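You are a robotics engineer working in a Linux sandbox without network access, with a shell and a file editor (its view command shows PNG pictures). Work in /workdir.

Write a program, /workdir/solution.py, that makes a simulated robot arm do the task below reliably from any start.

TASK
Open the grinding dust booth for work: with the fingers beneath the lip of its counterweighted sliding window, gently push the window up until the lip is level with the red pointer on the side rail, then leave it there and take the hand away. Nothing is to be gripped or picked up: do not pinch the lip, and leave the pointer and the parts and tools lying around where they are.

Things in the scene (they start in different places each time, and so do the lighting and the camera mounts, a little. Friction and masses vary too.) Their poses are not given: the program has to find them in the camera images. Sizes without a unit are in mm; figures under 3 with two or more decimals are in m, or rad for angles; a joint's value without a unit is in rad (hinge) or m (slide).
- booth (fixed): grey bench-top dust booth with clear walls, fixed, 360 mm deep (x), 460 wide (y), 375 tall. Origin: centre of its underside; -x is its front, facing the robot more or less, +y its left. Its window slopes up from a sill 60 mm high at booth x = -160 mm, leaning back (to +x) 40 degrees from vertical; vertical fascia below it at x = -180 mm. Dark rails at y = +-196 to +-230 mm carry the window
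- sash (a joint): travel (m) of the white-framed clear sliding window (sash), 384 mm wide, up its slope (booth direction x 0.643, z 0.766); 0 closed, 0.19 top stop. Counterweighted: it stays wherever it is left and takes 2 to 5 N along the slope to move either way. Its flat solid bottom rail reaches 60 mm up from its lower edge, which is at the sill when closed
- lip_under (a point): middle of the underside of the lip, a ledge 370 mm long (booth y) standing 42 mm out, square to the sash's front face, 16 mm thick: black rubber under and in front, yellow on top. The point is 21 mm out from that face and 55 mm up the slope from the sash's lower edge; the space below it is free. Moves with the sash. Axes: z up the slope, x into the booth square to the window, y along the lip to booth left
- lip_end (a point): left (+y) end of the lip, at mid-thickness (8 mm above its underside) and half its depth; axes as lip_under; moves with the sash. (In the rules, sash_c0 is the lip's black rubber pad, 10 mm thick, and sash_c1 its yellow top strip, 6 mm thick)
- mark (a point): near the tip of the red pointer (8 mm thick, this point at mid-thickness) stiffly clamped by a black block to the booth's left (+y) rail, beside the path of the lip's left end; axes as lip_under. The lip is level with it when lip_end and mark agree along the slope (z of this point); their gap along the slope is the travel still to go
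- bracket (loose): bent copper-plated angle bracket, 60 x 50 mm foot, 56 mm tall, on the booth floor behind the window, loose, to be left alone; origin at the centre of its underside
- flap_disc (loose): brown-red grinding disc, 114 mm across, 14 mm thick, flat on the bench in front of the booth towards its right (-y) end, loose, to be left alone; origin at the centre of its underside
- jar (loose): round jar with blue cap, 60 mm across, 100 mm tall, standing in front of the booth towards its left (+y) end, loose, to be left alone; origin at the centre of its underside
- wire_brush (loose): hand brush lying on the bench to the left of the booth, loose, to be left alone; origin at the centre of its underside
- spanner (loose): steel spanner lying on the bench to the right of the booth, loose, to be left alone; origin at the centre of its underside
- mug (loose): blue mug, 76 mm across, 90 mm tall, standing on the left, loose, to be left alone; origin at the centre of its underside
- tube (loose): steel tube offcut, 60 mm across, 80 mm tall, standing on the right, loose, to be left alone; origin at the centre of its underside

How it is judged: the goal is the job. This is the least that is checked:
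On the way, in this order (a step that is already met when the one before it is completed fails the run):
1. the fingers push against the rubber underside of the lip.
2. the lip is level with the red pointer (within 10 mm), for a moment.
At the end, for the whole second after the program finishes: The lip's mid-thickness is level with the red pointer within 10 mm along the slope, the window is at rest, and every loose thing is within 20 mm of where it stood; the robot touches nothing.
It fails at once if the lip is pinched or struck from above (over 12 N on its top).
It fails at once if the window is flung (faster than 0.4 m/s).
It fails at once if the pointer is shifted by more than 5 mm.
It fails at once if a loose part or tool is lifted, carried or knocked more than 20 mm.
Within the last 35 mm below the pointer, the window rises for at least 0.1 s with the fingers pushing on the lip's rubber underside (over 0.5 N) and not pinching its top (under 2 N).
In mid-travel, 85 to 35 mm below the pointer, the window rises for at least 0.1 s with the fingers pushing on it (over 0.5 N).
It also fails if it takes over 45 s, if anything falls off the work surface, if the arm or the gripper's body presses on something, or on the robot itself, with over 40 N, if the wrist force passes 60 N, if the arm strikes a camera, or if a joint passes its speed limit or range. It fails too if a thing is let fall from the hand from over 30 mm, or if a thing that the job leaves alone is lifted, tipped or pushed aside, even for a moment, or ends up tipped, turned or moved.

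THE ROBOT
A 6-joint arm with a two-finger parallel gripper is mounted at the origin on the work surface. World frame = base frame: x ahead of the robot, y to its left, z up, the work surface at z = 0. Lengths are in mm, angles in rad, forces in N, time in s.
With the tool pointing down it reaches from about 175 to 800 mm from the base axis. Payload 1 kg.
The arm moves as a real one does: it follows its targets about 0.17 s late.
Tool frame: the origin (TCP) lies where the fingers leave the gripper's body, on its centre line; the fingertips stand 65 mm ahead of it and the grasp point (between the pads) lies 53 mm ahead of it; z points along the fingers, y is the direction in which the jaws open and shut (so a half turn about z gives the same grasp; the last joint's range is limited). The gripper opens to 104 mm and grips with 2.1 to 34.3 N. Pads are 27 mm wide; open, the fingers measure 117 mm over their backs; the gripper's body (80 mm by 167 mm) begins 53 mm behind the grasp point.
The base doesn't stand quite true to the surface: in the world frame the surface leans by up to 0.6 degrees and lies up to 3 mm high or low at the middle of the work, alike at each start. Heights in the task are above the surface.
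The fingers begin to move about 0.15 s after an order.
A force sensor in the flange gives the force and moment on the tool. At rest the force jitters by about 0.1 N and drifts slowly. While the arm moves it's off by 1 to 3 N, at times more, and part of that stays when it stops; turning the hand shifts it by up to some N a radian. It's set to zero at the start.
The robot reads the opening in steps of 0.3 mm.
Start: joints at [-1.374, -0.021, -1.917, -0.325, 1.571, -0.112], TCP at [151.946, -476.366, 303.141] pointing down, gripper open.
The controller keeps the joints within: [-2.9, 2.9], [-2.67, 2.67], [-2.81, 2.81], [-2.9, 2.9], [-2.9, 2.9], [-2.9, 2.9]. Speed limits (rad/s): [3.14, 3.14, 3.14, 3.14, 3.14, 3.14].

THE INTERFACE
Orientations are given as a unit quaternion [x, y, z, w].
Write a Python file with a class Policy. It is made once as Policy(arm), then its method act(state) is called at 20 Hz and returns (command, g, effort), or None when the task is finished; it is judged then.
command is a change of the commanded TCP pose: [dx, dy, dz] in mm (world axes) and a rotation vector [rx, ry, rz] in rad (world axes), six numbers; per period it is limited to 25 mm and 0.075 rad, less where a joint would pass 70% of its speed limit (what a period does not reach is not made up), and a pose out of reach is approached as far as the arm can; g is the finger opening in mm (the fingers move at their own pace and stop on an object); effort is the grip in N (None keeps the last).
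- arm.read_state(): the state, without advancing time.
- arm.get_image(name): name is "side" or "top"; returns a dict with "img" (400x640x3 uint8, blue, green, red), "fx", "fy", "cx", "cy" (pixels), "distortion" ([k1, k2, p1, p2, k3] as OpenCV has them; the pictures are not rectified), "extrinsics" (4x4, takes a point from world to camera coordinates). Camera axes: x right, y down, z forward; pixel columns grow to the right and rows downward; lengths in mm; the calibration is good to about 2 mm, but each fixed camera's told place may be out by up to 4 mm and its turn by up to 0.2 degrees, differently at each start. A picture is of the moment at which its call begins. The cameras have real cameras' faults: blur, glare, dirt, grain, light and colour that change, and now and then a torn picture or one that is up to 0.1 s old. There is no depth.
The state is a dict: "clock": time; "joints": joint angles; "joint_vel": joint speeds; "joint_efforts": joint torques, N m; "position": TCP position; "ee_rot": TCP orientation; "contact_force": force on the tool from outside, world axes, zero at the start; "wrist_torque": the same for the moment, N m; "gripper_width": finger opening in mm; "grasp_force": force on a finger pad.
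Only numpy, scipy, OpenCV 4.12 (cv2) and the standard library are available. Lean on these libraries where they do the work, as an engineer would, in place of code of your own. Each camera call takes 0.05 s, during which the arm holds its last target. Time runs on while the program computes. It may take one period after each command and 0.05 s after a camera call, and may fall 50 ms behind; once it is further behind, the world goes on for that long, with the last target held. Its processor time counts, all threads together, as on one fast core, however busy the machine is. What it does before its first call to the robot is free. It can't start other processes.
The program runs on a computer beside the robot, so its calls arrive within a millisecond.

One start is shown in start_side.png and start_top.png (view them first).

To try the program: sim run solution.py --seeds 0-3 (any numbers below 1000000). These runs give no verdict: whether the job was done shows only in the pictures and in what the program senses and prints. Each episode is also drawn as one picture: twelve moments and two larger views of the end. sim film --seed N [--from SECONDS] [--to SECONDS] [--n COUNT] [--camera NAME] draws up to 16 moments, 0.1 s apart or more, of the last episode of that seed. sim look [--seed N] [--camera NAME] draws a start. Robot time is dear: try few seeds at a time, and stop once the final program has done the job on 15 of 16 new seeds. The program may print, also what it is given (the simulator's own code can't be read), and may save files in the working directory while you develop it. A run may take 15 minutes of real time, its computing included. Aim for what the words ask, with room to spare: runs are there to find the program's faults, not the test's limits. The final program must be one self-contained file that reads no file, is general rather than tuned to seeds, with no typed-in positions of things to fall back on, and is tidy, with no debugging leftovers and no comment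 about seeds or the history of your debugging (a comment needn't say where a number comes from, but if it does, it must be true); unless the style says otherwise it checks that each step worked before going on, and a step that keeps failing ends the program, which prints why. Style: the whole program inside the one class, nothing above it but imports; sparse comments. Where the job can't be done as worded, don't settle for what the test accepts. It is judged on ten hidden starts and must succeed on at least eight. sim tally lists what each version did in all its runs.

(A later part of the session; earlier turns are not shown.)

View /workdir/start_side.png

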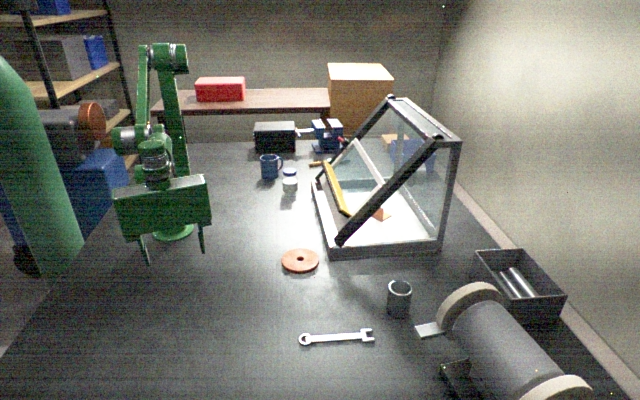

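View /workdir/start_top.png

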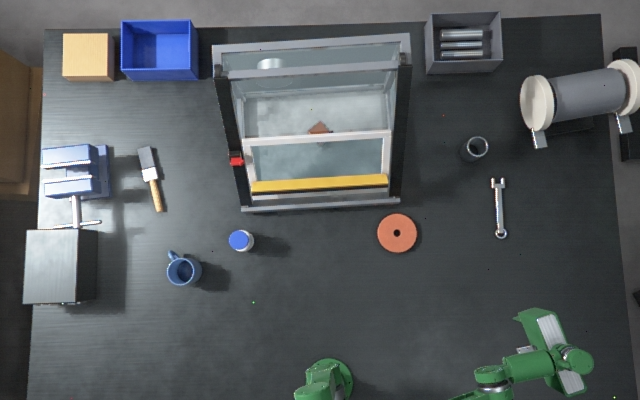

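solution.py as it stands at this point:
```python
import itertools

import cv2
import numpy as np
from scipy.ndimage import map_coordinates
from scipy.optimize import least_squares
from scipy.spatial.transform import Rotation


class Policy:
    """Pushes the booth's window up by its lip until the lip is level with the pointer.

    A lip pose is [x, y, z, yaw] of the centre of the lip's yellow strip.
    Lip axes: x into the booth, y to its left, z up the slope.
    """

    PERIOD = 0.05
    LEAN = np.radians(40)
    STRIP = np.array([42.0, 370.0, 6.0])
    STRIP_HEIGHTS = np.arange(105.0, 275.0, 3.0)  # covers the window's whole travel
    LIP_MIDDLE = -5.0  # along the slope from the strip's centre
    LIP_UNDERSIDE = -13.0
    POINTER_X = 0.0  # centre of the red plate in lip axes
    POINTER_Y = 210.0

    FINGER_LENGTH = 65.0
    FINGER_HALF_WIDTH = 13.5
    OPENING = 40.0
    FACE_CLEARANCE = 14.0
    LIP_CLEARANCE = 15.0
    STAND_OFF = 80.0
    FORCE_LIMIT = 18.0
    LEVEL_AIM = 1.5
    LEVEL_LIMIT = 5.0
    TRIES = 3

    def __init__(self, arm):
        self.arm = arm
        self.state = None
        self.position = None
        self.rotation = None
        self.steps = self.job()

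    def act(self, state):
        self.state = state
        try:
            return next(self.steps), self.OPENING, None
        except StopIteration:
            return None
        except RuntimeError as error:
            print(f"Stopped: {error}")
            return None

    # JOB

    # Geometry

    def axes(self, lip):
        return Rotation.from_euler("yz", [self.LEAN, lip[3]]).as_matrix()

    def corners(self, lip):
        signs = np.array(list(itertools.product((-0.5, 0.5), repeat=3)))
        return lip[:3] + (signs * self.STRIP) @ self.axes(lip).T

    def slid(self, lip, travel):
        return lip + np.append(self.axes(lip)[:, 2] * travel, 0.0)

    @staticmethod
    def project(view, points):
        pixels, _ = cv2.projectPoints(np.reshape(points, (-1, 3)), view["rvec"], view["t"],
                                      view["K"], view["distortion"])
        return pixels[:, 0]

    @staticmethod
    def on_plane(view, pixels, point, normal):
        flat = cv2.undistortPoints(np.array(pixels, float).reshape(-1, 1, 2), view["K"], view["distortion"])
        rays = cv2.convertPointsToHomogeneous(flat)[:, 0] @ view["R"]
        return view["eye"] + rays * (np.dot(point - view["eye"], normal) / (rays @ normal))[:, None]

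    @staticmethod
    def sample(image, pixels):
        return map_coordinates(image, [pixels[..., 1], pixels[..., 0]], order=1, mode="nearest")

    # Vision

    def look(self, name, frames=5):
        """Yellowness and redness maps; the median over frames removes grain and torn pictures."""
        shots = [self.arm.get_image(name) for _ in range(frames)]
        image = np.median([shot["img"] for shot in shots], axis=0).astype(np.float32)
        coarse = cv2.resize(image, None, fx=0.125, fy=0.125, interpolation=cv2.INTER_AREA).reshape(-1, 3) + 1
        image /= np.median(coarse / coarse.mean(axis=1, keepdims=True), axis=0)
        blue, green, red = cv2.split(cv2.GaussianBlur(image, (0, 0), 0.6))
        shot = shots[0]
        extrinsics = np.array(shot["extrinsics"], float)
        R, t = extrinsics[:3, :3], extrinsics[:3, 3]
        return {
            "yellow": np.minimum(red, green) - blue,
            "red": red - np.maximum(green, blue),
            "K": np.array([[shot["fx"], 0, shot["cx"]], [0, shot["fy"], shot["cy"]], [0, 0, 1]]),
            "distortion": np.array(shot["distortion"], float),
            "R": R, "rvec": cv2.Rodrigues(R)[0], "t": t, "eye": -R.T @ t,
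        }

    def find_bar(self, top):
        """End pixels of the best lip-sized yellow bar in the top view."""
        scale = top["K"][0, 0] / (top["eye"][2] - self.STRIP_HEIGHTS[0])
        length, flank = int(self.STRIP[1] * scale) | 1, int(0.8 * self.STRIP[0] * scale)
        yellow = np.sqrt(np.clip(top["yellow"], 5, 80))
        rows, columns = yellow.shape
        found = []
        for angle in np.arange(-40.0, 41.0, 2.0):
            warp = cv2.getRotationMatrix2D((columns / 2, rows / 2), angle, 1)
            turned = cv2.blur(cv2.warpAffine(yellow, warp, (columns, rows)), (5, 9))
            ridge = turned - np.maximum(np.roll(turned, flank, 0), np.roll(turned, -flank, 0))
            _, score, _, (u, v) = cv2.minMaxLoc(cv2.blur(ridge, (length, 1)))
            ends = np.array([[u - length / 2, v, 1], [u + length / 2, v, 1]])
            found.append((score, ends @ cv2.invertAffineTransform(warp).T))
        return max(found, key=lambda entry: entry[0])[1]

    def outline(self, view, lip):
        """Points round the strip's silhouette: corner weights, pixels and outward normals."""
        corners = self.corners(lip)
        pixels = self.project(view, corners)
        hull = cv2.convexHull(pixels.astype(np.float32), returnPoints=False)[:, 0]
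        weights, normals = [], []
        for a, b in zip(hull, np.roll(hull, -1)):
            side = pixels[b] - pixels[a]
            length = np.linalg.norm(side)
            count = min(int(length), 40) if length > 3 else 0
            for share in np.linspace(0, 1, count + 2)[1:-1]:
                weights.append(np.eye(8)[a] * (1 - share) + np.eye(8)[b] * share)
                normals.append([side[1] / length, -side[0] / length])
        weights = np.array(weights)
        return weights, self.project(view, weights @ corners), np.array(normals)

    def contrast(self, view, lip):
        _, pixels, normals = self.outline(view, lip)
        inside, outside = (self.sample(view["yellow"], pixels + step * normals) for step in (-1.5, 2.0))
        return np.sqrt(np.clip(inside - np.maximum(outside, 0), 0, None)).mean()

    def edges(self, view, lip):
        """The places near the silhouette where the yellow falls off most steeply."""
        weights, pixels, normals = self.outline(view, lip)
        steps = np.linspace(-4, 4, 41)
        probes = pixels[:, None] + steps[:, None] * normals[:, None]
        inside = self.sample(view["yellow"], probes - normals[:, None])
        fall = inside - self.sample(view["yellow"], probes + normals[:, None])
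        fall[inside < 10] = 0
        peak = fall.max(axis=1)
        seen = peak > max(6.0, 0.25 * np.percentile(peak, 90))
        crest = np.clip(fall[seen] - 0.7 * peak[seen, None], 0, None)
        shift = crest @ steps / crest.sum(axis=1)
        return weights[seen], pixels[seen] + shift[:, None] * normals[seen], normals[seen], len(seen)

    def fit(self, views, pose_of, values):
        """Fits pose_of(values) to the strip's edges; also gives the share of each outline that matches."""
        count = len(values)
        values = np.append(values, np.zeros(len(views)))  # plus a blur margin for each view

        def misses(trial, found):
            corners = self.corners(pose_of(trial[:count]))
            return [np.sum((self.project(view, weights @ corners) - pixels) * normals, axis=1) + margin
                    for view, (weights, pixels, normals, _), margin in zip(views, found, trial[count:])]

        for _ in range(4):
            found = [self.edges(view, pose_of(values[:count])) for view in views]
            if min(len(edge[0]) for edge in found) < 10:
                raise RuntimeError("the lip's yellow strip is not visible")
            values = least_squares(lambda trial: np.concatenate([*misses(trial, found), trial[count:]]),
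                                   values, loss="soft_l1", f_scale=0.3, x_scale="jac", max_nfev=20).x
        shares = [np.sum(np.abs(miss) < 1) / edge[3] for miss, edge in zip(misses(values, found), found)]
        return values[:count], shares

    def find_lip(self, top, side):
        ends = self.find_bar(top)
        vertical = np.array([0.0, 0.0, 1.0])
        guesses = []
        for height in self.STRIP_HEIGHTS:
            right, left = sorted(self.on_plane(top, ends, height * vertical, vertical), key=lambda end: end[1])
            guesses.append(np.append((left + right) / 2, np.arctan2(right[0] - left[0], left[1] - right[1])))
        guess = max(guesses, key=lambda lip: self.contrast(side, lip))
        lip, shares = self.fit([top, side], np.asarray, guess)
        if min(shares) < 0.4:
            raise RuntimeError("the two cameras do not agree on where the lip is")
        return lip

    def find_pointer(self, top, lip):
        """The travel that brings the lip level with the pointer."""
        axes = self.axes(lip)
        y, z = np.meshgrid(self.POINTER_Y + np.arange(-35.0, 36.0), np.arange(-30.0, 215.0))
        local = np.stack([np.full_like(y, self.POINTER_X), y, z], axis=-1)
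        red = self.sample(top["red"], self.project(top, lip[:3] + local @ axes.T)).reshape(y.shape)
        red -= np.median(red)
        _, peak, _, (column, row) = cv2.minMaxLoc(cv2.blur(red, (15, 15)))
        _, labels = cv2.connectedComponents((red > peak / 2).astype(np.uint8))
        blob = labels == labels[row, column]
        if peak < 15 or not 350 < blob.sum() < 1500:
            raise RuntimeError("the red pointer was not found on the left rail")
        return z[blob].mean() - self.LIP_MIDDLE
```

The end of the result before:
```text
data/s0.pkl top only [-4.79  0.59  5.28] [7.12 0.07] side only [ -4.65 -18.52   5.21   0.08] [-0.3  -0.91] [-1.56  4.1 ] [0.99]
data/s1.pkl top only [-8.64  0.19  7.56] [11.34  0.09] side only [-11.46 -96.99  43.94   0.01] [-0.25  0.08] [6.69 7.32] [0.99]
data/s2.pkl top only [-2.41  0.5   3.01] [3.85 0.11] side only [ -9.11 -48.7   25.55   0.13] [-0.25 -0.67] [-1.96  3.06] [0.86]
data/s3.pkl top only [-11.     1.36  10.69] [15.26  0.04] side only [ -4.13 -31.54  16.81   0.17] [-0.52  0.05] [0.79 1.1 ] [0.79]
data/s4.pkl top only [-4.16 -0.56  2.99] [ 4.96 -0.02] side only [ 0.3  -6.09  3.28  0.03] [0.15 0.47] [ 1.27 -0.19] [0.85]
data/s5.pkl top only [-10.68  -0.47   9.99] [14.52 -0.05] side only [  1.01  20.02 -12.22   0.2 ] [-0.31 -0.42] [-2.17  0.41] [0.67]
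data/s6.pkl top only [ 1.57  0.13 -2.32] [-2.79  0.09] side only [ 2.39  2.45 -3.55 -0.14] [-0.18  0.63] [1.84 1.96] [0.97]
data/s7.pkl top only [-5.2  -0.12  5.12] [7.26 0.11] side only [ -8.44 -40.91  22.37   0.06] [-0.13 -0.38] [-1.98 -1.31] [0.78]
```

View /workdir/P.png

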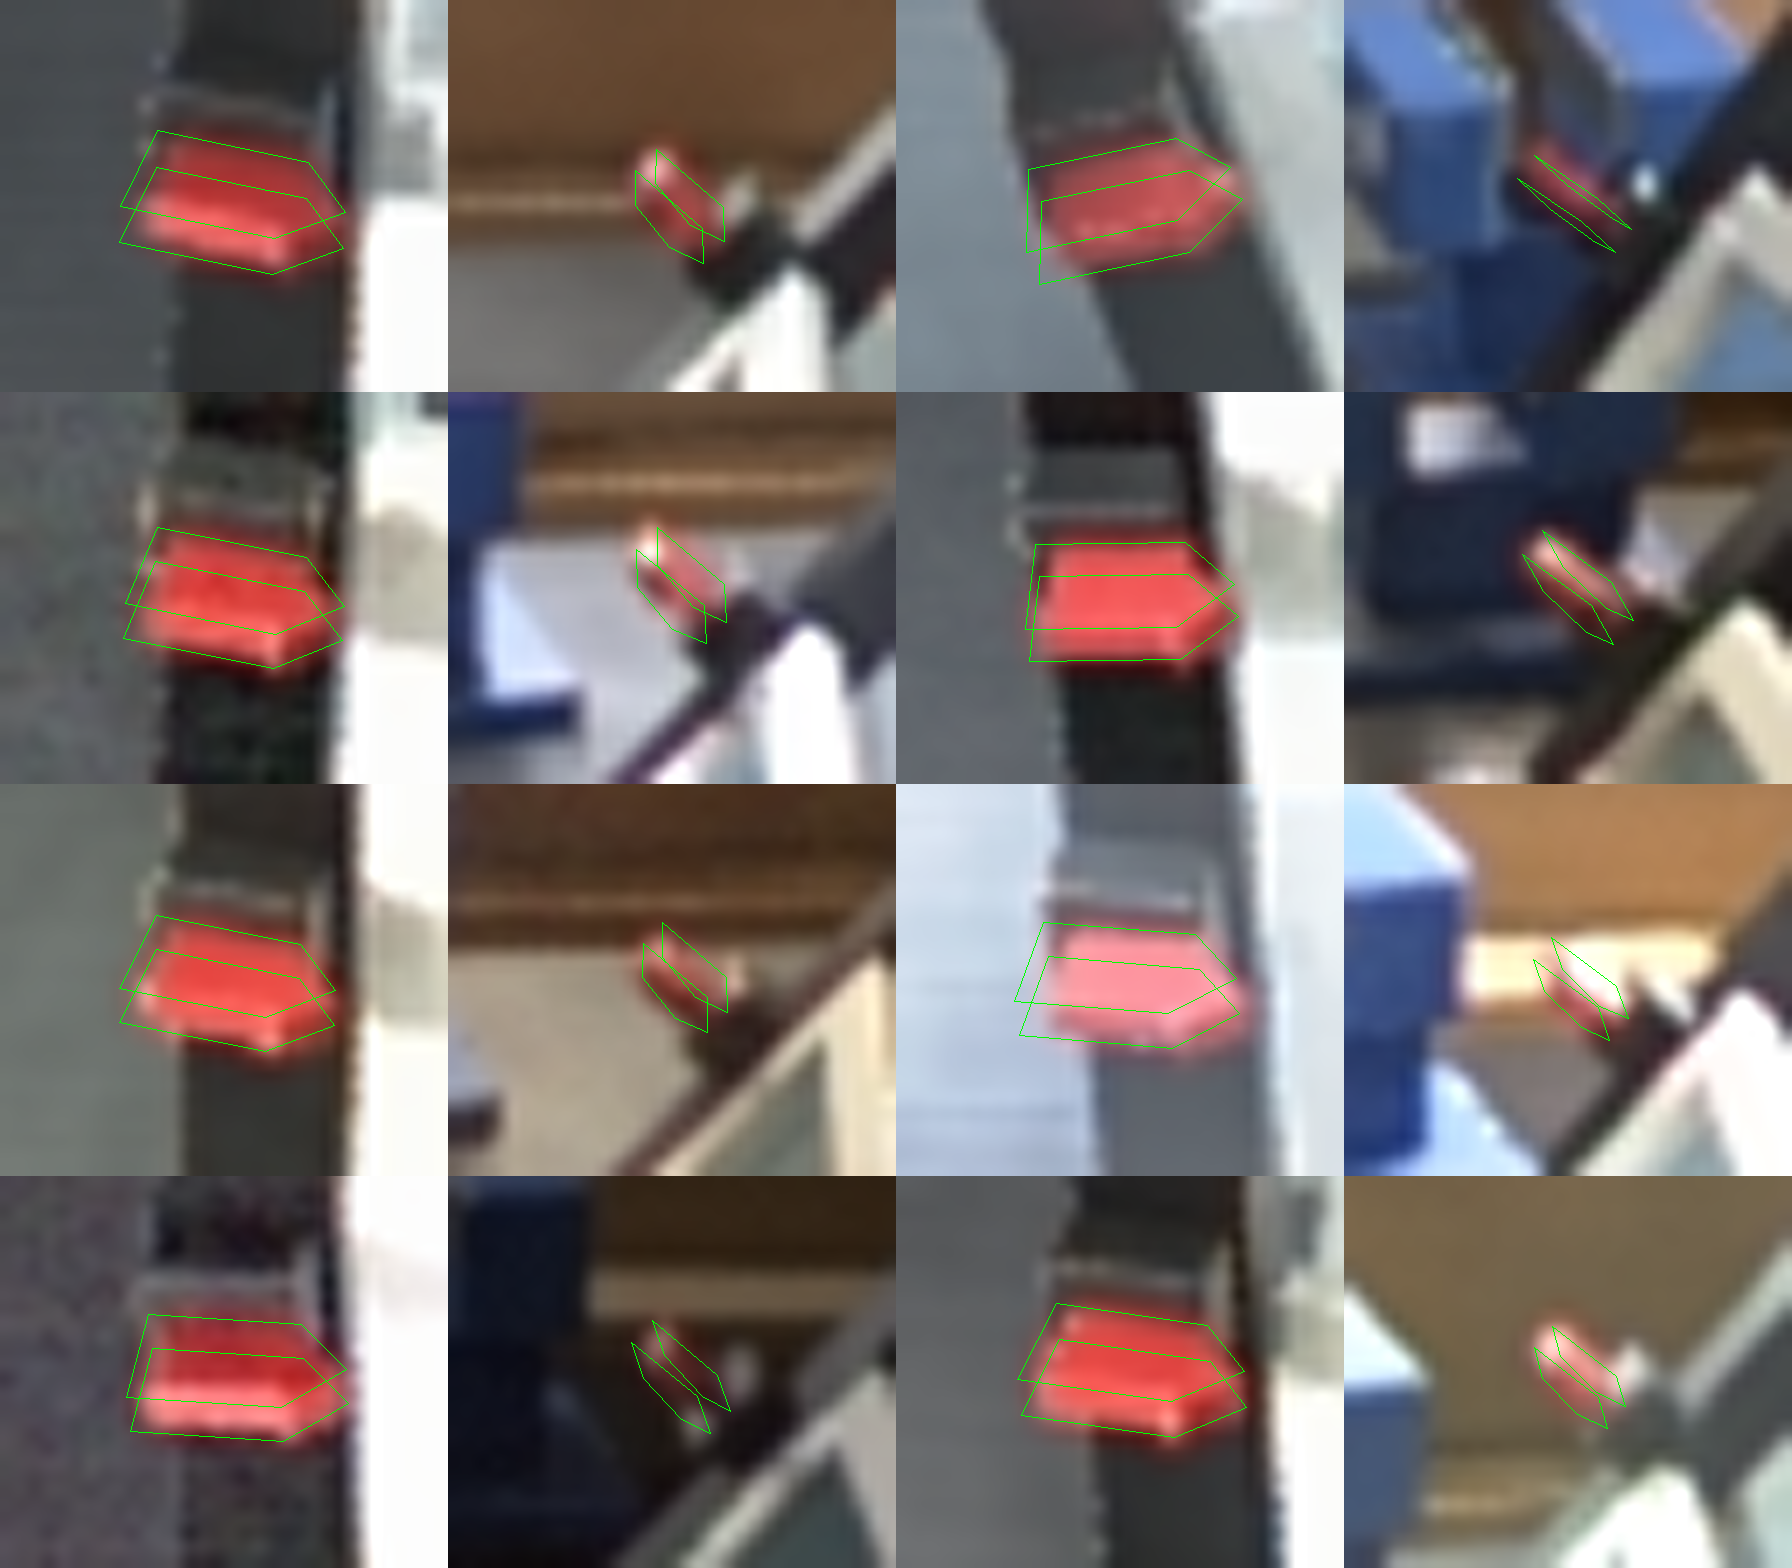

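```bash
cd /workdir; python3 - <<'E'
s=open('solution.py').read()
s=s.replace("POINTER_X = 0.0 ","POINTER_X = -10.0 ").replace("np.arange(-35.0, 36.0)","np.arange(-30.0, 31.0)")
a=s.index("    STAND_OFF");b=s.index("    def act")
s=s[:a]+'''    STAND_OFF = 50.0
    RETREAT = 50.0

    TRAVEL_SPEED = 170.0
    PUSH_SPEED = 30.0
    CREEP_SPEED = 15.0
    TURN_SPEED = 0.5
    TOUCH_FORCE = 6.0
    FORCE_LIMIT = 16.0
    LEVEL_AIM = 1.5
    LEVEL_LIMIT = 5.0
    TRIES = 3

    def __init__(self, arm):
        self.arm = arm
        self.state = None
        self.steps = self.job()

'''+s[b:]
s=s.replace("    # JOB\n",'''    # Steps

    def job(self):
        start, goal = yield from self.retry(self.survey)
        inward, _, upslope = self.axes(start).T
        travel = 0.0
        for _ in range(self.TRIES):
            yield from self.reach_under(self.slid(start, travel))
            try:
                yield from self.push_up(start, travel, goal)
            except RuntimeError:
                yield from self.withdraw(inward, upslope)
                raise
            yield from self.withdraw(inward, upslope)
            travel = yield from self.retry(self.measure_travel, start)
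            if abs(goal - travel) <= self.LEVEL_LIMIT:
                print(f"Window raised {travel:.1f} mm; the lip is {travel - goal:+.1f} mm from the pointer.")
                return
            if travel > goal:
                raise RuntimeError(f"the lip ended {travel - goal:.1f} mm above the pointer")
        raise RuntimeError(f"the lip is still {goal - travel:.1f} mm below the pointer")

    def retry(self, measure, *arguments):
        for _ in range(self.TRIES - 1):
            try:
                return measure(*arguments)
            except RuntimeError as error:
                print(f"Looking again: {error}")
                yield from self.wait(0.5)
        return measure(*arguments)

    def reach_under(self, lip):
        """Slides both fingers, side by side and square to the window, in below the lip."""
        axes = self.axes(lip)
        inward, left, upslope = axes.T
        rotation = Rotation.from_matrix(np.column_stack([upslope, -left, inward]))
        depth = self.STRIP[0] / 2 - self.FACE_CLEARANCE - self.STAND_OFF - self.FINGER_LENGTH
        level = self.LIP_UNDERSIDE - self.LIP_CLEARANCE - self.FINGER_HALF_WIDTH
        ready = lip[:3] + axes @ [depth, 0.0, level]
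        yield from self.move_to(ready - self.RETREAT * inward, rotation, tolerance=15.0)
        for _ in range(self.TRIES):
            yield from self.move_to(ready, rotation, tolerance=2.0)
            if (yield from self.move_by(self.STAND_OFF * inward, self.CREEP_SPEED, self.TOUCH_FORCE)):
                return
            short = self.STAND_OFF - (self.state["position"] - ready) @ inward
            yield from self.move_by(-8.0 * inward, self.PUSH_SPEED)
            if short < 12.0:
                print("Touched the window's bottom rail; backed off.")
                return
            print("Touched the front of the lip; trying lower.")
            ready = ready - 8.0 * upslope
        yield from self.move_by(-self.RETREAT * inward, self.TRAVEL_SPEED)
        raise RuntimeError("the fingers cannot get beneath the lip")

    def push_up(self, start, travel, goal):
        """Pushes in strokes that stop short of the pointer, since the fingers cannot bring the window back."""
        upslope = self.axes(start)[:, 2]
        stroke = goal - travel - 5.0
        for _ in range(6):
            speed = self.PUSH_SPEED if stroke > 30 else self.CREEP_SPEED
            if not (yield from self.move_by(stroke * upslope, speed, self.FORCE_LIMIT)):
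                raise RuntimeError("the window resists a gentle push")
            before = travel
            travel = yield from self.retry(self.measure_travel, start)
            if goal - travel <= self.LEVEL_AIM:
                return
            if stroke - (travel - before) > 3 * self.LIP_CLEARANCE:
                print("The window did not follow the fingers.")
                return
            stroke = max(0.85 * (goal - travel), min(goal - travel, 6.0))

    def withdraw(self, inward, upslope):
        yield from self.move_by(-10.0 * upslope, self.PUSH_SPEED)
        away = self.state["position"] - (self.STAND_OFF + self.RETREAT) * inward
        yield from self.move_to(away, Rotation.from_quat(self.state["ee_rot"]), tolerance=15.0)

    # Motion

    def wait(self, seconds):
        for _ in range(round(seconds / self.PERIOD)):
            yield np.zeros(6)

    def move_by(self, shift, speed, force_limit=np.inf, turn=(0.0, 0.0, 0.0)):
        """A smooth straight move at the given mean speed; False if it was cut short by contact."""
        seconds = max(np.linalg.norm(shift) / speed, np.linalg.norm(turn) / self.TURN_SPEED) + 0.4
        progress = (1 - np.cos(np.linspace(0, np.pi, round(seconds / self.PERIOD) + 1))) / 2
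        motion = np.concatenate([shift, turn])
        target = np.array(self.state["position"])
        resting_force = np.array(self.state["contact_force"])
        for share in np.append(np.diff(progress), np.zeros(7)):  # the zeros let the arm catch up
            yield share * motion
            target += share * shift
            if np.linalg.norm(self.state["contact_force"] - resting_force) > force_limit:
                yield np.append(self.state["position"] - target, np.zeros(3))
                return False
        return True

    def move_to(self, position, rotation, tolerance):
        def remaining():
            turn = rotation * Rotation.from_quat(self.state["ee_rot"]).inv()
            return position - self.state["position"], turn.as_rotvec()

        shift, turn = remaining()
        for _ in range(self.TRIES):
            if not (yield from self.move_by(shift, self.TRAVEL_SPEED, self.FORCE_LIMIT, turn)):
                raise RuntimeError("the hand met something on its way")
            shift, turn = remaining()
            if np.linalg.norm(shift) < tolerance and np.linalg.norm(turn) < 0.03:
                return
        raise RuntimeError(f"the hand stays {np.linalg.norm(shift):.0f} mm from where it has to go")
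''')
a=s.index("    def find_lip");b=s.index("    def find_pointer")
s=s[:a]+'''    def find_lip(self, top, side):
        ends = self.find_bar(top)
        vertical = np.array([0.0, 0.0, 1.0])
        ends = self.on_plane(top, ends, self.STRIP_HEIGHTS.mean() * vertical, vertical)
        right, left = sorted(ends, key=lambda end: end[1])
        guess = np.append((left + right) / 2, np.arctan2(right[0] - left[0], left[1] - right[1]))
        rough = self.fit([top], np.asarray, guess)

        # The top view gives the height only from the lip's length; the side view sharpens it.
        centre = self.project(top, rough[:3])
        guesses = [np.append(self.on_plane(top, centre, height * vertical, vertical), rough[3])
                   for height in self.STRIP_HEIGHTS]
        try:
            return self.fit([top, side], np.asarray, max(guesses, key=lambda lip: self.contrast(side, lip)))
        except RuntimeError:
            if not self.STRIP_HEIGHTS[0] < rough[2] < self.STRIP_HEIGHTS[-1]:
                raise
            print("The side camera does not show the lip clearly; going by the top camera alone.")
            return rough

'''+s[b:]
s=s.replace("edges; also gives the share of each outline that matches.","edges in the given views.")
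s=s.replace("        return values[:count], shares\n",'''        if min(shares) < 0.4:
            raise RuntimeError("what the cameras show does not match the lip's shape")
        return values[:count]
''')
s=s.replace("    # Vision\n",'''    # Vision

    def survey(self):
        top, side = self.look("top"), self.look("side")
        lip = self.find_lip(top, side)
        return lip, self.find_pointer(top, lip)

    def measure_travel(self, start):
        top = self.look("top", frames=3)
        guess = max(np.arange(-40.0, 200.0, 3.0), key=lambda travel: self.contrast(top, self.slid(start, travel)))
        return self.fit([top], lambda values: self.slid(start, values[0]), [guess])[0]
''')
open('solution.py','w').write(s)
E
cat > mkdbg.sh <<'E'
sed 's/^class Policy:/class Base:/' solution.py > dbg.py
cat >> dbg.py <<'F'

import pickle
class Policy(Base):
    def grab(s): return {n:[s.arm.get_image(n) for _ in range(5)] for n in('top','side')}
    def survey(s):
        s.res=super().survey(); print('survey',s.res[0].round(2),round(s.res[1],1)); return s.res
    def measure_travel(s,st):
        t=super().measure_travel(st); ax=s.axes(st)
        print('t %.1f travel %.1f'%(s.state['clock'],t),'tip',((s.state['position']-st[:3])@ax+[65,0,26.5-t]).round(1),'F',(s.state['contact_force']@ax).round(1)); return t
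    def act(s,st):
        if not hasattr(s,'log'): s.log=[];s.d0=s.grab()
        s.log.append(st); r=super().act(st)
        if r is None:
            k=int(abs(s.d0['top'][0]['extrinsics'][0][3])*1000);print('key',k)
            pickle.dump(s.d0,open(f'data/a{k}.pkl','wb'));pickle.dump(dict(s.grab(),log=s.log,res=getattr(s,'res',None)),open(f'data/e{k}.pkl','wb'))
        return r
F
E
sed -i 's/sh=p.fit.*/sh=[0]/' off.py; python3 off.py 'data/s*.pkl' && sh mkdbg.sh && sim run dbg.py --seeds 3; ls pics
```

```text
data/s0.pkl [566.69 -20.17 153.51  -0.22] [0] gap 135.4 t 0.25 ptr [ -7.83 209.91 127.49] [-0.06  0.42  0.61 -0.12]
data/s1.pkl [541.97  71.   139.79   0.19] [0] gap 112.8 t 0.23 ptr [ -7.9  208.25 106.94] [ 0.01 -0.24 -0.35  0.07]
data/s2.pkl [534.23 -19.01 149.23  -0.18] [0] gap 127.9 t 0.24 ptr [ -7.71 210.6  120.3 ] [-0.04  0.26  0.36 -0.07]
data/s3.pkl [505.44 -61.46 131.37   0.03] [0] gap 121.0 t 0.24 ptr [ -8.93 210.14 115.4 ] [ 0.01 -0.04 -0.05  0.01]
data/s4.pkl [581.11  23.26 147.02  -0.19] [0] gap 101.6 t 0.22 ptr [-11.95 207.58  98.09] [ 0.   -0.02 -0.02  0.  ]
data/s5.pkl [560.04  73.83 134.7   -0.09] [0] gap 121.5 t 0.24 ptr [ -6.06 208.48 112.22] [-0.05  0.38  0.57 -0.12]
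data/s6.pkl [556.11 -28.19 158.75  -0.05] [0] gap 106.5 t 0.22 ptr [ -9.82 209.19 102.1 ] [ 0.03 -0.25 -0.36  0.05]
data/s7.pkl [550.3   92.36 139.07  -0.12] [0] gap 147.5 t 0.22 ptr [-13.54 208.6  144.36] [-0.04  0.27  0.42 -0.1 ]
seed 3: ran (22.6 s, 0.35 s of it while the program computed)
  peaks (forces smoothed over 0.04 s; joint_speed as a share of its limit): {'wrist_N': 4.36, 'joint_speed': 0.39}
  printed:
    survey [ 5.0545e+02 -6.1410e+01  1.3127e+02  3.0000e-02] 121.2
    t 14.7 travel 101.2 tip [ 7.1 -0.3  0. ] F [ 2.6 -0.1 -4.6]
    t 16.8 travel 118.5 tip [ 7.1 -0.2 -0.3] F [ 2.2 -1.6 -4.7]
    t 17.9 travel 121.1 tip [ 7.1 -0.2 -0.2] F [ 1.6 -1.7 -4.4]
    t 20.6 travel 121.6 tip [-92.5  -0.1 -10.8] F [ 0.2  0.  -1.5]
    Window raised 121.6 mm; the lip is +0.4 mm from the pointer.
    key 8965
seed 3 drawn, picture: /workdir/pics/film_9_3.png
1 run
film_9_3.png
```

View /workdir/pics/film_9_3.png

```bash
cd /workdir; sim film --seed 3 --from 8 --to 19 --n 6 --camera side; python3 -c "
import pickle,numpy as np
from solution import Policy
np.set_printoptions(precision=2,suppress=True,linewidth=200)
d=pickle.load(open('data/e8965.pkl','rb'));p=Policy(None);l=d['res'][0];ax=p.axes(l)
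for s in d['log'][::8]: print('%.2f'%s['clock'],(s['position']-l[:3])@ax+[65,0,26.5],s['contact_force']@ax,s['joints'],round(s['gripper_width'],1),round(s['grasp_force'],2))
"
```

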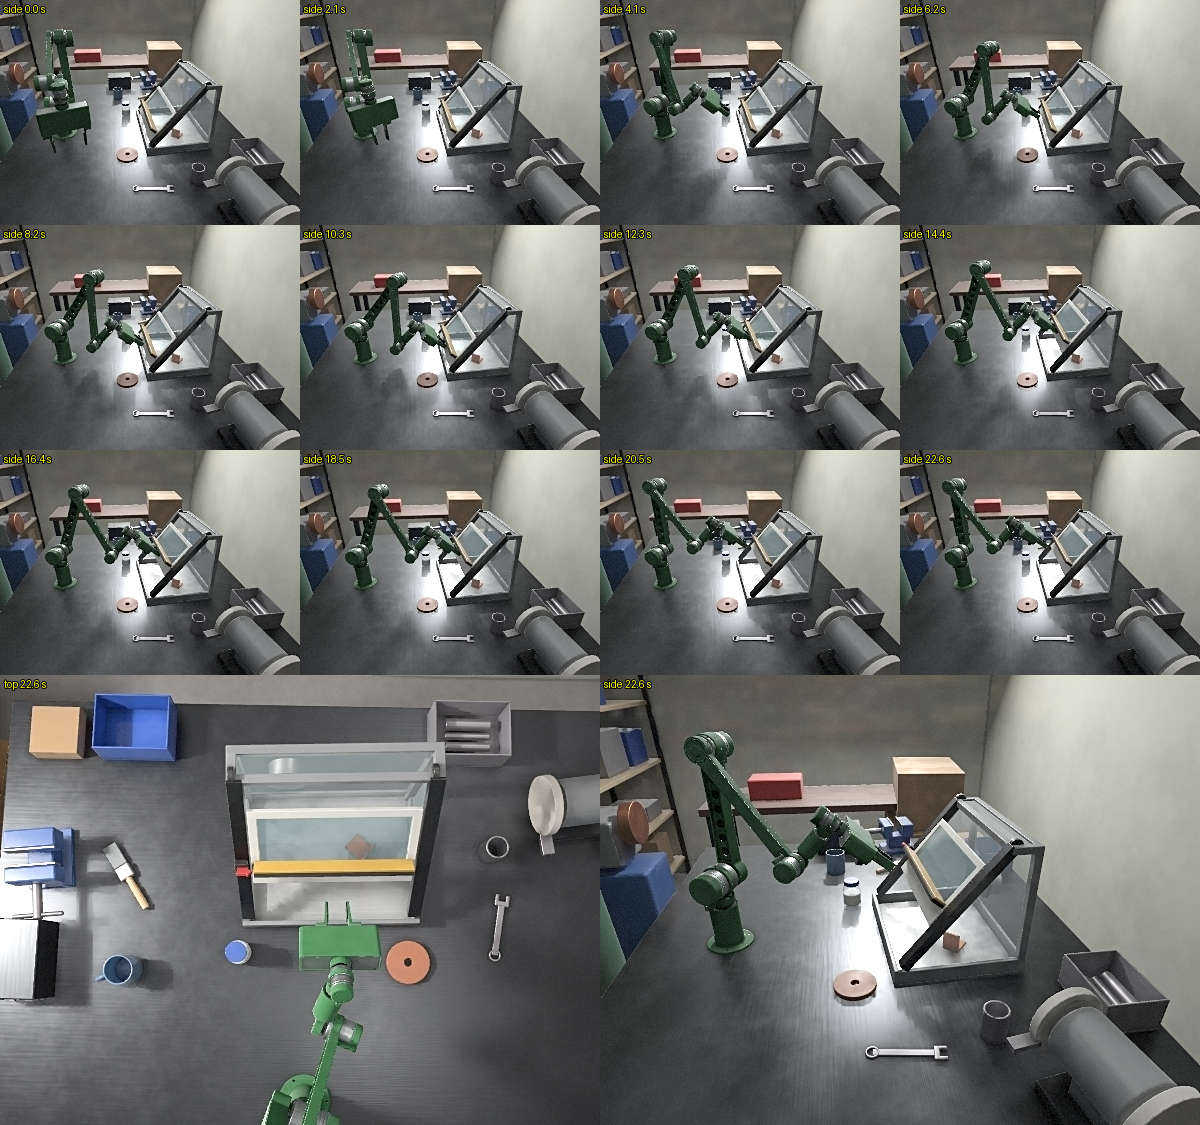

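```text
picture: /workdir/pics/part_0_3.png
0.00 [-325.42 -401.08  -80.32] [0. 0. 0.] [-1.37 -0.02 -1.92 -0.32  1.57 -0.11] 103.7 0.0
1.54 [-324.48 -397.36  -78.07] [ 0.32 -1.9  -1.09] [-1.37 -0.03 -1.94 -0.34  1.58 -0.12] 46.8 0.0
1.94 [-307.63 -369.38  -72.59] [ 0.66 -2.18 -0.08] [-1.34 -0.1  -2.05 -0.43  1.63 -0.18] 39.9 0.0
2.34 [-278.74 -319.71  -64.3 ] [ 0.66  0.23 -0.62] [-1.28 -0.22 -2.22 -0.57  1.71 -0.26] 39.9 0.0
2.74 [-240.82 -254.74  -53.6 ] [0.13 0.3  0.07] [-1.19 -0.34 -2.43 -0.77  1.81 -0.35] 39.9 0.0
3.14 [-198.33 -182.33  -41.36] [-1.42  0.23 -1.53] [-1.04 -0.39 -2.62 -1.04  1.91 -0.4 ] 39.9 0.0
3.54 [-158.08 -112.59  -29.47] [-1.1   1.14 -1.69] [-0.86 -0.26 -2.75 -1.45  1.97 -0.4 ] 39.9 0.0
3.94 [-125.27  -54.34  -20.24] [-0.86  0.82 -0.57] [-0.68  0.03 -2.78 -1.91  1.99 -0.38] 39.9 0.0
4.34 [-103.67  -14.97  -14.89] [-0.26 -1.3  -1.99] [-0.54  0.26 -2.75 -2.21  1.98 -0.36] 39.9 0.0
4.74 [-95.18  -1.56 -12.68] [-0.5   0.09 -1.54] [-0.5   0.34 -2.73 -2.31  1.97 -0.36] 39.9 0.0
5.14 [-92.81  -1.61 -12.69] [-0.77  0.03 -1.21] [-0.49  0.35 -2.73 -2.32  1.97 -0.35] 39.9 0.0
5.54 [-59.65  -0.88 -14.02] [ 0.91 -0.03 -1.68] [-0.45  0.5  -2.64 -2.39  1.93 -0.32] 39.9 0.0
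5.94 [-43.29  -0.13 -14.97] [-0.17  0.11 -1.35] [-0.42  0.57 -2.6  -2.41  1.92 -0.31] 39.9 0.0
6.34 [-42.48  -0.1  -15.01] [-0.45  0.05 -1.2 ] [-0.42  0.57 -2.6  -2.41  1.92 -0.31] 39.9 0.0
6.74 [-39.81  -0.1  -15.01] [-0.73  0.34 -0.87] [-0.42  0.58 -2.59 -2.42  1.91 -0.3 ] 39.9 0.0
7.14 [-34.74  -0.1  -15.  ] [-0.24 -0.2  -1.63] [-0.41  0.6  -2.57 -2.42  1.91 -0.3 ] 39.9 0.0
7.54 [-27.78  -0.1  -15.  ] [-0.29 -0.22 -1.28] [-0.41  0.62 -2.55 -2.43  1.9  -0.29] 39.9 0.0
7.94 [-19.72  -0.12 -15.  ] [-0.88  0.01 -1.21] [-0.4   0.65 -2.53 -2.43  1.9  -0.29] 39.9 0.0
8.34 [-11.44  -0.11 -15.01] [-0.67 -0.57 -1.29] [-0.39  0.67 -2.51 -2.43  1.89 -0.28] 39.9 0.0
8.74 [ -3.89  -0.11 -15.01] [-0.51  0.54 -1.59] [-0.38  0.69 -2.48 -2.44  1.89 -0.28] 39.9 0.0
9.14 [  2.11  -0.11 -15.01] [-0.43 -0.13 -1.36] [-0.38  0.71 -2.47 -2.44  1.88 -0.27] 39.9 0.0
9.54 [  5.9   -0.11 -15.01] [-0.74 -0.06 -1.38] [-0.37  0.72 -2.46 -2.44  1.88 -0.27] 39.9 0.0
9.94 [  7.11  -0.1  -15.  ] [-0.79 -0.01 -1.11] [-0.37  0.73 -2.45 -2.44  1.88 -0.27] 39.9 0.0
10.34 [  7.18  -0.09 -14.92] [-0.79 -0.06 -1.51] [-0.37  0.73 -2.45 -2.44  1.88 -0.27] 39.9 0.0
10.74 [  7.32  -0.08 -11.42] [ 0.15  0.14 -1.79] [-0.37  0.71 -2.45 -2.42  1.88 -0.27] 39.9 0.0
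11.14 [ 7.17 -0.12 -2.9 ] [ 0.21 -0.15 -1.87] [-0.36  0.69 -2.44 -2.39  1.87 -0.26] 39.9 0.0
11.54 [ 7.22 -0.12  8.62] [-2.22  0.63 -4.67] [-0.35  0.65 -2.43 -2.34  1.86 -0.26] 39.9 1.43
11.94 [ 7.28 -0.16 24.36] [-0.63  1.12 -4.35] [-0.34  0.6  -2.41 -2.28  1.86 -0.25] 39.9 1.46
12.34 [ 7.31 -0.2  41.19] [-0.19 -0.23 -4.59] [-0.33  0.56 -2.39 -2.21  1.85 -0.24] 39.9 1.48
12.74 [ 7.33 -0.25 58.1 ] [ 1.41  0.1  -4.81] [-0.32  0.52 -2.36 -2.15  1.84 -0.23] 39.9 1.49
13.14 [ 7.34 -0.25 73.72] [ 2.69 -0.12 -4.7 ] [-0.31  0.48 -2.34 -2.09  1.83 -0.23] 39.9 1.48
13.54 [ 7.21 -0.26 86.78] [ 3.   -0.21 -5.53] [-0.31  0.46 -2.31 -2.05  1.83 -0.22] 39.9 1.47
13.94 [ 7.14 -0.28 96.03] [ 2.58 -0.05 -4.63] [-0.3   0.44 -2.3  -2.01  1.83 -0.22] 39.9 1.42
14.34 [  7.11  -0.3  100.62] [ 3.08 -0.01 -4.52] [-0.3   0.43 -2.29 -2.    1.82 -0.22] 39.9 1.38
14.95 [  7.1   -0.28 101.24] [ 2.58 -0.06 -4.62] [-0.3   0.43 -2.29 -2.    1.82 -0.22] 39.9 1.37
15.35 [  7.13  -0.28 102.75] [ 2.43 -0.41 -4.66] [-0.3   0.43 -2.28 -1.99  1.82 -0.22] 39.9 1.41
15.75 [  7.16  -0.27 108.2 ] [ 2.84 -1.   -4.06] [-0.3   0.42 -2.27 -1.97  1.82 -0.22] 39.9 1.44
16.15 [  7.17  -0.26 114.63] [ 2.49 -1.39 -4.67] [-0.29  0.41 -2.26 -1.95  1.82 -0.21] 39.9 1.43
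16.55 [  7.12  -0.23 118.07] [ 2.2  -1.59 -4.42] [-0.29  0.41 -2.25 -1.94  1.82 -0.21] 39.9 1.39
17.15 [  7.13  -0.21 118.34] [ 1.75 -1.73 -4.59] [-0.29  0.41 -2.25 -1.94  1.82 -0.21] 39.9 1.4
17.55 [  7.11  -0.25 120.22] [ 1.65 -1.88 -4.72] [-0.29  0.41 -2.25 -1.93  1.82 -0.21] 39.9 1.41
17.95 [  7.13  -0.2  120.98] [ 1.61 -1.73 -4.38] [-0.29  0.4  -2.25 -1.93  1.82 -0.21] 39.9 1.39
18.55 [  5.96   0.55 121.06] [ 1.25 -0.72 -2.58] [-0.29  0.41 -2.25 -1.94  1.82 -0.21] 39.9 0.6
18.95 [  6.97   1.57 112.78] [-0.18  0.31 -0.93] [-0.29  0.42 -2.27 -1.96  1.82 -0.21] 39.9 0.0
19.35 [  7.09  -0.06 111.  ] [-0.73 -0.18 -1.04] [-0.29  0.42 -2.27 -1.96  1.82 -0.21] 39.9 0.0
19.75 [-19.29  -0.34 110.85] [-0.13 -0.56 -0.66] [-0.31  0.32 -2.33 -1.93  1.83 -0.23] 39.9 0.0
20.15 [-75.01  -0.39 111.36] [-0.51 -0.81 -2.33] [-0.35  0.1  -2.45 -1.81  1.86 -0.25] 39.9 0.0
20.55 [-92.35  -0.13 110.92] [ 0.12  0.01 -1.39] [-0.37  0.02 -2.48 -1.76  1.87 -0.27] 39.9 0.0
```

```bash
cd /workdir; cat > kin.py <<'E'
import pickle,numpy as np,itertools
from scipy.spatial.transform import Rotation as R
from scipy.optimize import least_squares
np.set_printoptions(precision=2,suppress=True,linewidth=200)
L=pickle.load(open('data/e8965.pkl','rb'))['log'][::4]
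def fk(q,a):
    r1=R.from_euler('z',q[0]);r2=r1*R.from_euler('y',q[1]);r3=r2*R.from_euler('y',-q[2]);r4=r3*R.from_euler('y',q[3])
    r5=r4*R.from_euler('z',S[0]*(q[4]-np.pi/2));r6=r5*R.from_euler('x',S[1]*q[5])*R.from_euler('y',np.pi/2)*R.from_euler('z',np.pi)
    w=np.array([0,0,a[0]])+r2.apply([0,0,a[1]])+r3.apply([0,0,a[2]])
    return w+r4.apply([0,a[3],a[4]])+r5.apply([a[5],0,0]),r6,w
best=[]
for S in itertools.product((1,-1),repeat=2):
    best.append((np.mean([(fk(s['joints'],np.ones(6))[1].inv()*R.from_quat(s['ee_rot'])).magnitude() for s in L]),S))
print(best);S=min(best)[1]
r=least_squares(lambda a:np.concatenate([fk(s['joints'],a)[0]-s['position'] for s in L]),[150,350,350,50,100,150]);a=r.x;print(a,abs(r.fun).max())
for name,off in(('back50',lambda ax:-50*ax[:,0]),('up80',lambda ax:np.array([0,0,80])),('slope',lambda ax:-30*ax[:,0]+90*ax[:,2])):
  for x,y,yaw in((505,-61,.03),(480,0,0),(480,-60,-.25),(480,60,.25),(490,-90,.2),(490,90,-.25),(600,90,-.25)):
    ax=R.from_euler('yz',[np.radians(40),yaw]).as_matrix();ready=np.array([x,y,126])+ax@[-108,0,-41.5];rot=R.from_matrix(np.c_[ax[:,2],-ax[:,1],ax[:,0]])
    q=L[0]['joints'];p0=L[0]['position'];r0=R.from_quat(L[0]['ee_rot']);out=[]
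    for p1 in(ready+off(ax),ready,ready+50*ax[:,0],ready+ax@[50,0,100],ready+ax@[-30,0,90]):
        Q=[]
        for u in np.linspace(0,1,11):
            p=p0+(p1-p0)*u;rr=R.from_rotvec((rot*r0.inv()).as_rotvec()*u)*r0
            def e(q): f=fk(q,a);return np.r_[f[0]-p,200*(f[1]*rr.inv()).as_rotvec()]
            q=least_squares(e,q).x;Q.append(np.r_[q,fk(q,a)[2][2]])
        p0,r0=p1,rot;out.append(np.min(Q,0))
    out=np.array(out);print(name,x,y,yaw,'q3',out[:,2],'q4',out[:,3].min().round(2),'wrist z',out[:,6].min().round())
E
python3 kin.py
```

```text
[(np.float64(2.8476157161798343e-16), (1, 1)), (np.float64(0.5230952443740052), (1, -1)), (np.float64(0.5619262141521938), (-1, 1)), (np.float64(0.7672905948523019), (-1, -1))]
[207.98 352.25 362.64  55.77 160.49 141.2 ] 2.5579538487363607e-13
back50 505 -61 0.03 q3 [-2.79 -2.73 -2.59 -2.45 -2.53] q4 -2.46 wrist z 104.0
back50 480 0 0 q3 [-2.9  -2.81 -2.66 -2.52 -2.61] q4 -2.6 wrist z 100.0
back50 480 -60 -0.25 q3 [-2.86 -2.78 -2.64 -2.5  -2.59] q4 -2.58 wrist z 99.0
back50 480 60 0.25 q3 [-2.9  -2.81 -2.66 -2.52 -2.6 ] q4 -2.54 wrist z 103.0
back50 490 -90 0.2 q3 [-2.76 -2.74 -2.62 -2.48 -2.54] q4 -2.32 wrist z 117.0
back50 490 90 -0.25 q3 [-2.9  -2.66 -2.55 -2.43 -2.5 ] q4 -2.41 wrist z 106.0
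back50 600 90 -0.25 q3 [-2.71 -2.36 -2.25 -2.12 -2.18] q4 -2.16 wrist z 104.0
up80 505 -61 0.03 q3 [-2.68 -2.63 -2.59 -2.45 -2.53] q4 -2.46 wrist z 104.0
up80 480 0 0 q3 [-2.78 -2.71 -2.66 -2.52 -2.61] q4 -2.6 wrist z 100.0
up80 480 -60 -0.25 q3 [-2.75 -2.69 -2.64 -2.5  -2.59] q4 -2.58 wrist z 99.0
up80 480 60 0.25 q3 [-2.79 -2.71 -2.66 -2.52 -2.6 ] q4 -2.54 wrist z 103.0
up80 490 -90 0.2 q3 [-2.65 -2.64 -2.62 -2.48 -2.54] q4 -2.32 wrist z 117.0
up80 490 90 -0.25 q3 [-2.79 -2.59 -2.55 -2.43 -2.5 ] q4 -2.41 wrist z 106.0
up80 600 90 -0.25 q3 [-2.61 -2.27 -2.25 -2.12 -2.18] q4 -2.16 wrist z 104.0
slope 505 -61 0.03 q3 [-2.6  -2.59 -2.59 -2.45 -2.53] q4 -2.46 wrist z 104.0
slope 480 0 0 q3 [-2.7  -2.66 -2.66 -2.52 -2.61] q4 -2.6 wrist z 100.0
slope 480 -60 -0.25 q3 [-2.67 -2.64 -2.64 -2.5  -2.59] q4 -2.58 wrist z 99.0
slope 480 60 0.25 q3 [-2.71 -2.66 -2.66 -2.52 -2.6 ] q4 -2.54 wrist z 103.0
slope 490 -90 0.2 q3 [-2.58 -2.62 -2.62 -2.48 -2.54] q4 -2.32 wrist z 117.0
slope 490 90 -0.25 q3 [-2.72 -2.55 -2.55 -2.43 -2.5 ] q4 -2.41 wrist z 106.0
slope 600 90 -0.25 q3 [-2.55 -2.25 -2.25 -2.12 -2.18] q4 -2.16 wrist z 104.0
```

```bash
cd /workdir; python3 - <<'E'
s=open('solution.py').read()
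s=s.replace("    RETREAT = 50.0\n","    RETREAT = 30.0\n    APPROACH_RISE = 90.0  # coming in high keeps the elbow off its limit\n")
s=s.replace("self.move_to(ready - self.RETREAT * inward, rotation,","self.move_to(ready - self.RETREAT * inward + self.APPROACH_RISE * upslope, rotation,")
s=s.replace('''        for _ in range(self.TRIES):
            yield from self.reach_under(self.slid(start, travel))''','''        for attempt in range(self.TRIES):
            yield from self.reach_under(self.slid(start, travel), self.STAND_OFF + 8.0 * attempt)''')
s=s.replace("def reach_under(self, lip):","def reach_under(self, lip, reach):").replace("self.move_by(self.STAND_OFF * inward, self.CREEP","self.move_by(reach * inward, self.CREEP")
open('solution.py','w').write(s)
E
cat > end.py <<'E'
exec(open('off.py').read().split('T=[]')[0])
import os
T=[]
for f in sorted(glob.glob('data/e*.pkl'),key=os.path.getmtime)[-int(sys.argv[1]):]:
    d=pickle.load(open(f,'rb'));p=Policy(A(d));l,g=d['res'];ax=p.axes(l);row=[]
    J=np.array([s['joints'] for s in d['log']]);print(f,J.min(0),J.max(0))
    for n in('top','side'):
        v=p.look(n);im=np.mean([x['img'] for x in d[n]],0).astype('u1');c=p.project(v,l[:3]+ax@[0,185,g-5])[0].round().astype(int)
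        row.append(cv2.resize(im[c[1]-18:c[1]+22,c[0]-22:c[0]+22],None,fx=10,fy=10,interpolation=cv2.INTER_CUBIC))
    T.append(np.hstack(row))
cv2.imwrite('E.png',np.vstack([np.hstack(T[i:i+2]) for i in range(0,len(T),2)]))
E
sh mkdbg.sh; sim run dbg.py --seeds 0-2; sim run dbg.py --seeds 5;  python3 end.py 4
```

View /workdir/E.png

```text
seed 0: ran (23.17 s, 0.27 s of it while the program computed)
  peaks (forces smoothed over 0.04 s; joint_speed as a share of its limit): {'wrist_N': 5.36, 'joint_speed': 0.25}
  printed:
    survey [ 5.6668e+02 -2.0220e+01  1.5357e+02 -2.2000e-01] 135.4
    t 15.8 travel 120.7 tip [ 7.   0.2 -5.3] F [ 3.8 -2.7 -7.9]
    t 17.6 travel 133.1 tip [ 7.   0.1 -5.3] F [ 4.  -3.2 -8.2]
    t 18.7 travel 135.4 tip [ 7.   0.1 -5.4] F [ 4.1 -3.1 -7.8]
    t 21.1 travel 135.9 tip [-72.6   0.2 -16. ] F [ 0.6 -2.3 -4.1]
    Window raised 135.9 mm; the lip is +0.6 mm from the pointer.
    key 2957
seed 1: ran (22.89 s, 0.19 s of it while the program computed)
  peaks (forces smoothed over 0.04 s; joint_speed as a share of its limit): {'wrist_N': 5.7, 'joint_speed': 0.28}
  printed:
    survey [5.4196e+02 7.1040e+01 1.3980e+02 1.9000e-01] 112.8
    t 15.3 travel 92.6 tip [ 7.1 -0.1  0.1] F [ 2.2  3.9 -3.5]
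    t 17.3 travel 109.8 tip [ 7.  -0.   0.1] F [ 1.8  2.9 -3.8]
    t 18.4 travel 112.7 tip [ 7.1 -0.   0.1] F [ 1.2  2.3 -3.3]
    t 20.9 travel 113.4 tip [-72.6   0.1 -10.7] F [-2.   3.7  0.1]
    Window raised 113.4 mm; the lip is +0.7 mm from the pointer.
    key 18122
seed 2: ran (22.66 s, 0.31 s of it while the program computed)
  peaks (forces smoothed over 0.04 s; joint_speed as a share of its limit): {'wrist_N': 5.72, 'joint_speed': 0.27}
  printed:
    survey [ 5.3431e+02 -1.8830e+01  1.4926e+02 -1.8000e-01] 127.7
    t 15.4 travel 114.7 tip [ 7.1  0.1 -7. ] F [ 2.4  1.1 -4.2]
    t 17.1 travel 125.9 tip [ 7.1  0.  -7.1] F [ 2.6  0.7 -4.4]
    t 18.1 travel 127.7 tip [ 7.1  0.  -7.1] F [ 2.7  0.7 -4.5]
    t 20.6 travel 128.3 tip [-72.5  -0.1 -17.8] F [-0.6  1.1 -0.4]
    Window raised 128.3 mm; the lip is +0.6 mm from the pointer.
    key 14836
seed 0 drawn, picture: /workdir/pics/film_12_0.png
seed 1 drawn, picture: /workdir/pics/film_12_1.png
seed 2 drawn, picture: /workdir/pics/film_12_2.png
3 run
seed 5: ran (23.19 s, 0.14 s of it while the program computed)
  peaks (forces smoothed over 0.04 s; joint_speed as a share of its limit): {'wrist_N': 4.23, 'joint_speed': 0.27}
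  printed:
    survey [ 5.5998e+02  7.3840e+01  1.3486e+02 -9.0000e-02] 121.4
    t 15.7 travel 103.1 tip [ 7.1 -0.1 -1.6] F [ 2.1 -2.  -7.7]
    t 17.7 travel 118.8 tip [ 7.  -0.  -1.7] F [ 1.1 -3.7 -7.7]
    t 18.8 travel 121.5 tip [ 7.   0.1 -1.7] F [ 0.2 -4.2 -7.2]
    t 21.2 travel 121.8 tip [-72.6   0.  -12.2] F [ 0.  -2.1 -3.4]
    Window raised 121.8 mm; the lip is +0.3 mm from the pointer.
    key 4179
seed 5 drawn, picture: /workdir/pics/film_13_5.png
1 run
data/e18122.pkl [-1.37 -0.45 -2.59 -2.34  1.57 -0.25] [-0.    0.71 -1.92 -0.32  1.86 -0.11]
data/e14836.pkl [-1.37 -0.39 -2.56 -2.35  1.51 -0.15] [-0.11  0.67 -1.92 -0.32  1.74  0.05]
data/e2957.pkl [-1.37 -0.35 -2.5  -2.26  1.47 -0.13] [-0.08  0.67 -1.92 -0.32  1.72  0.09]
data/e4179.pkl [-1.37 -0.44 -2.59 -2.3   1.41 -0.15] [ 0.11  0.74 -1.92 -0.32  1.73  0.14]
```

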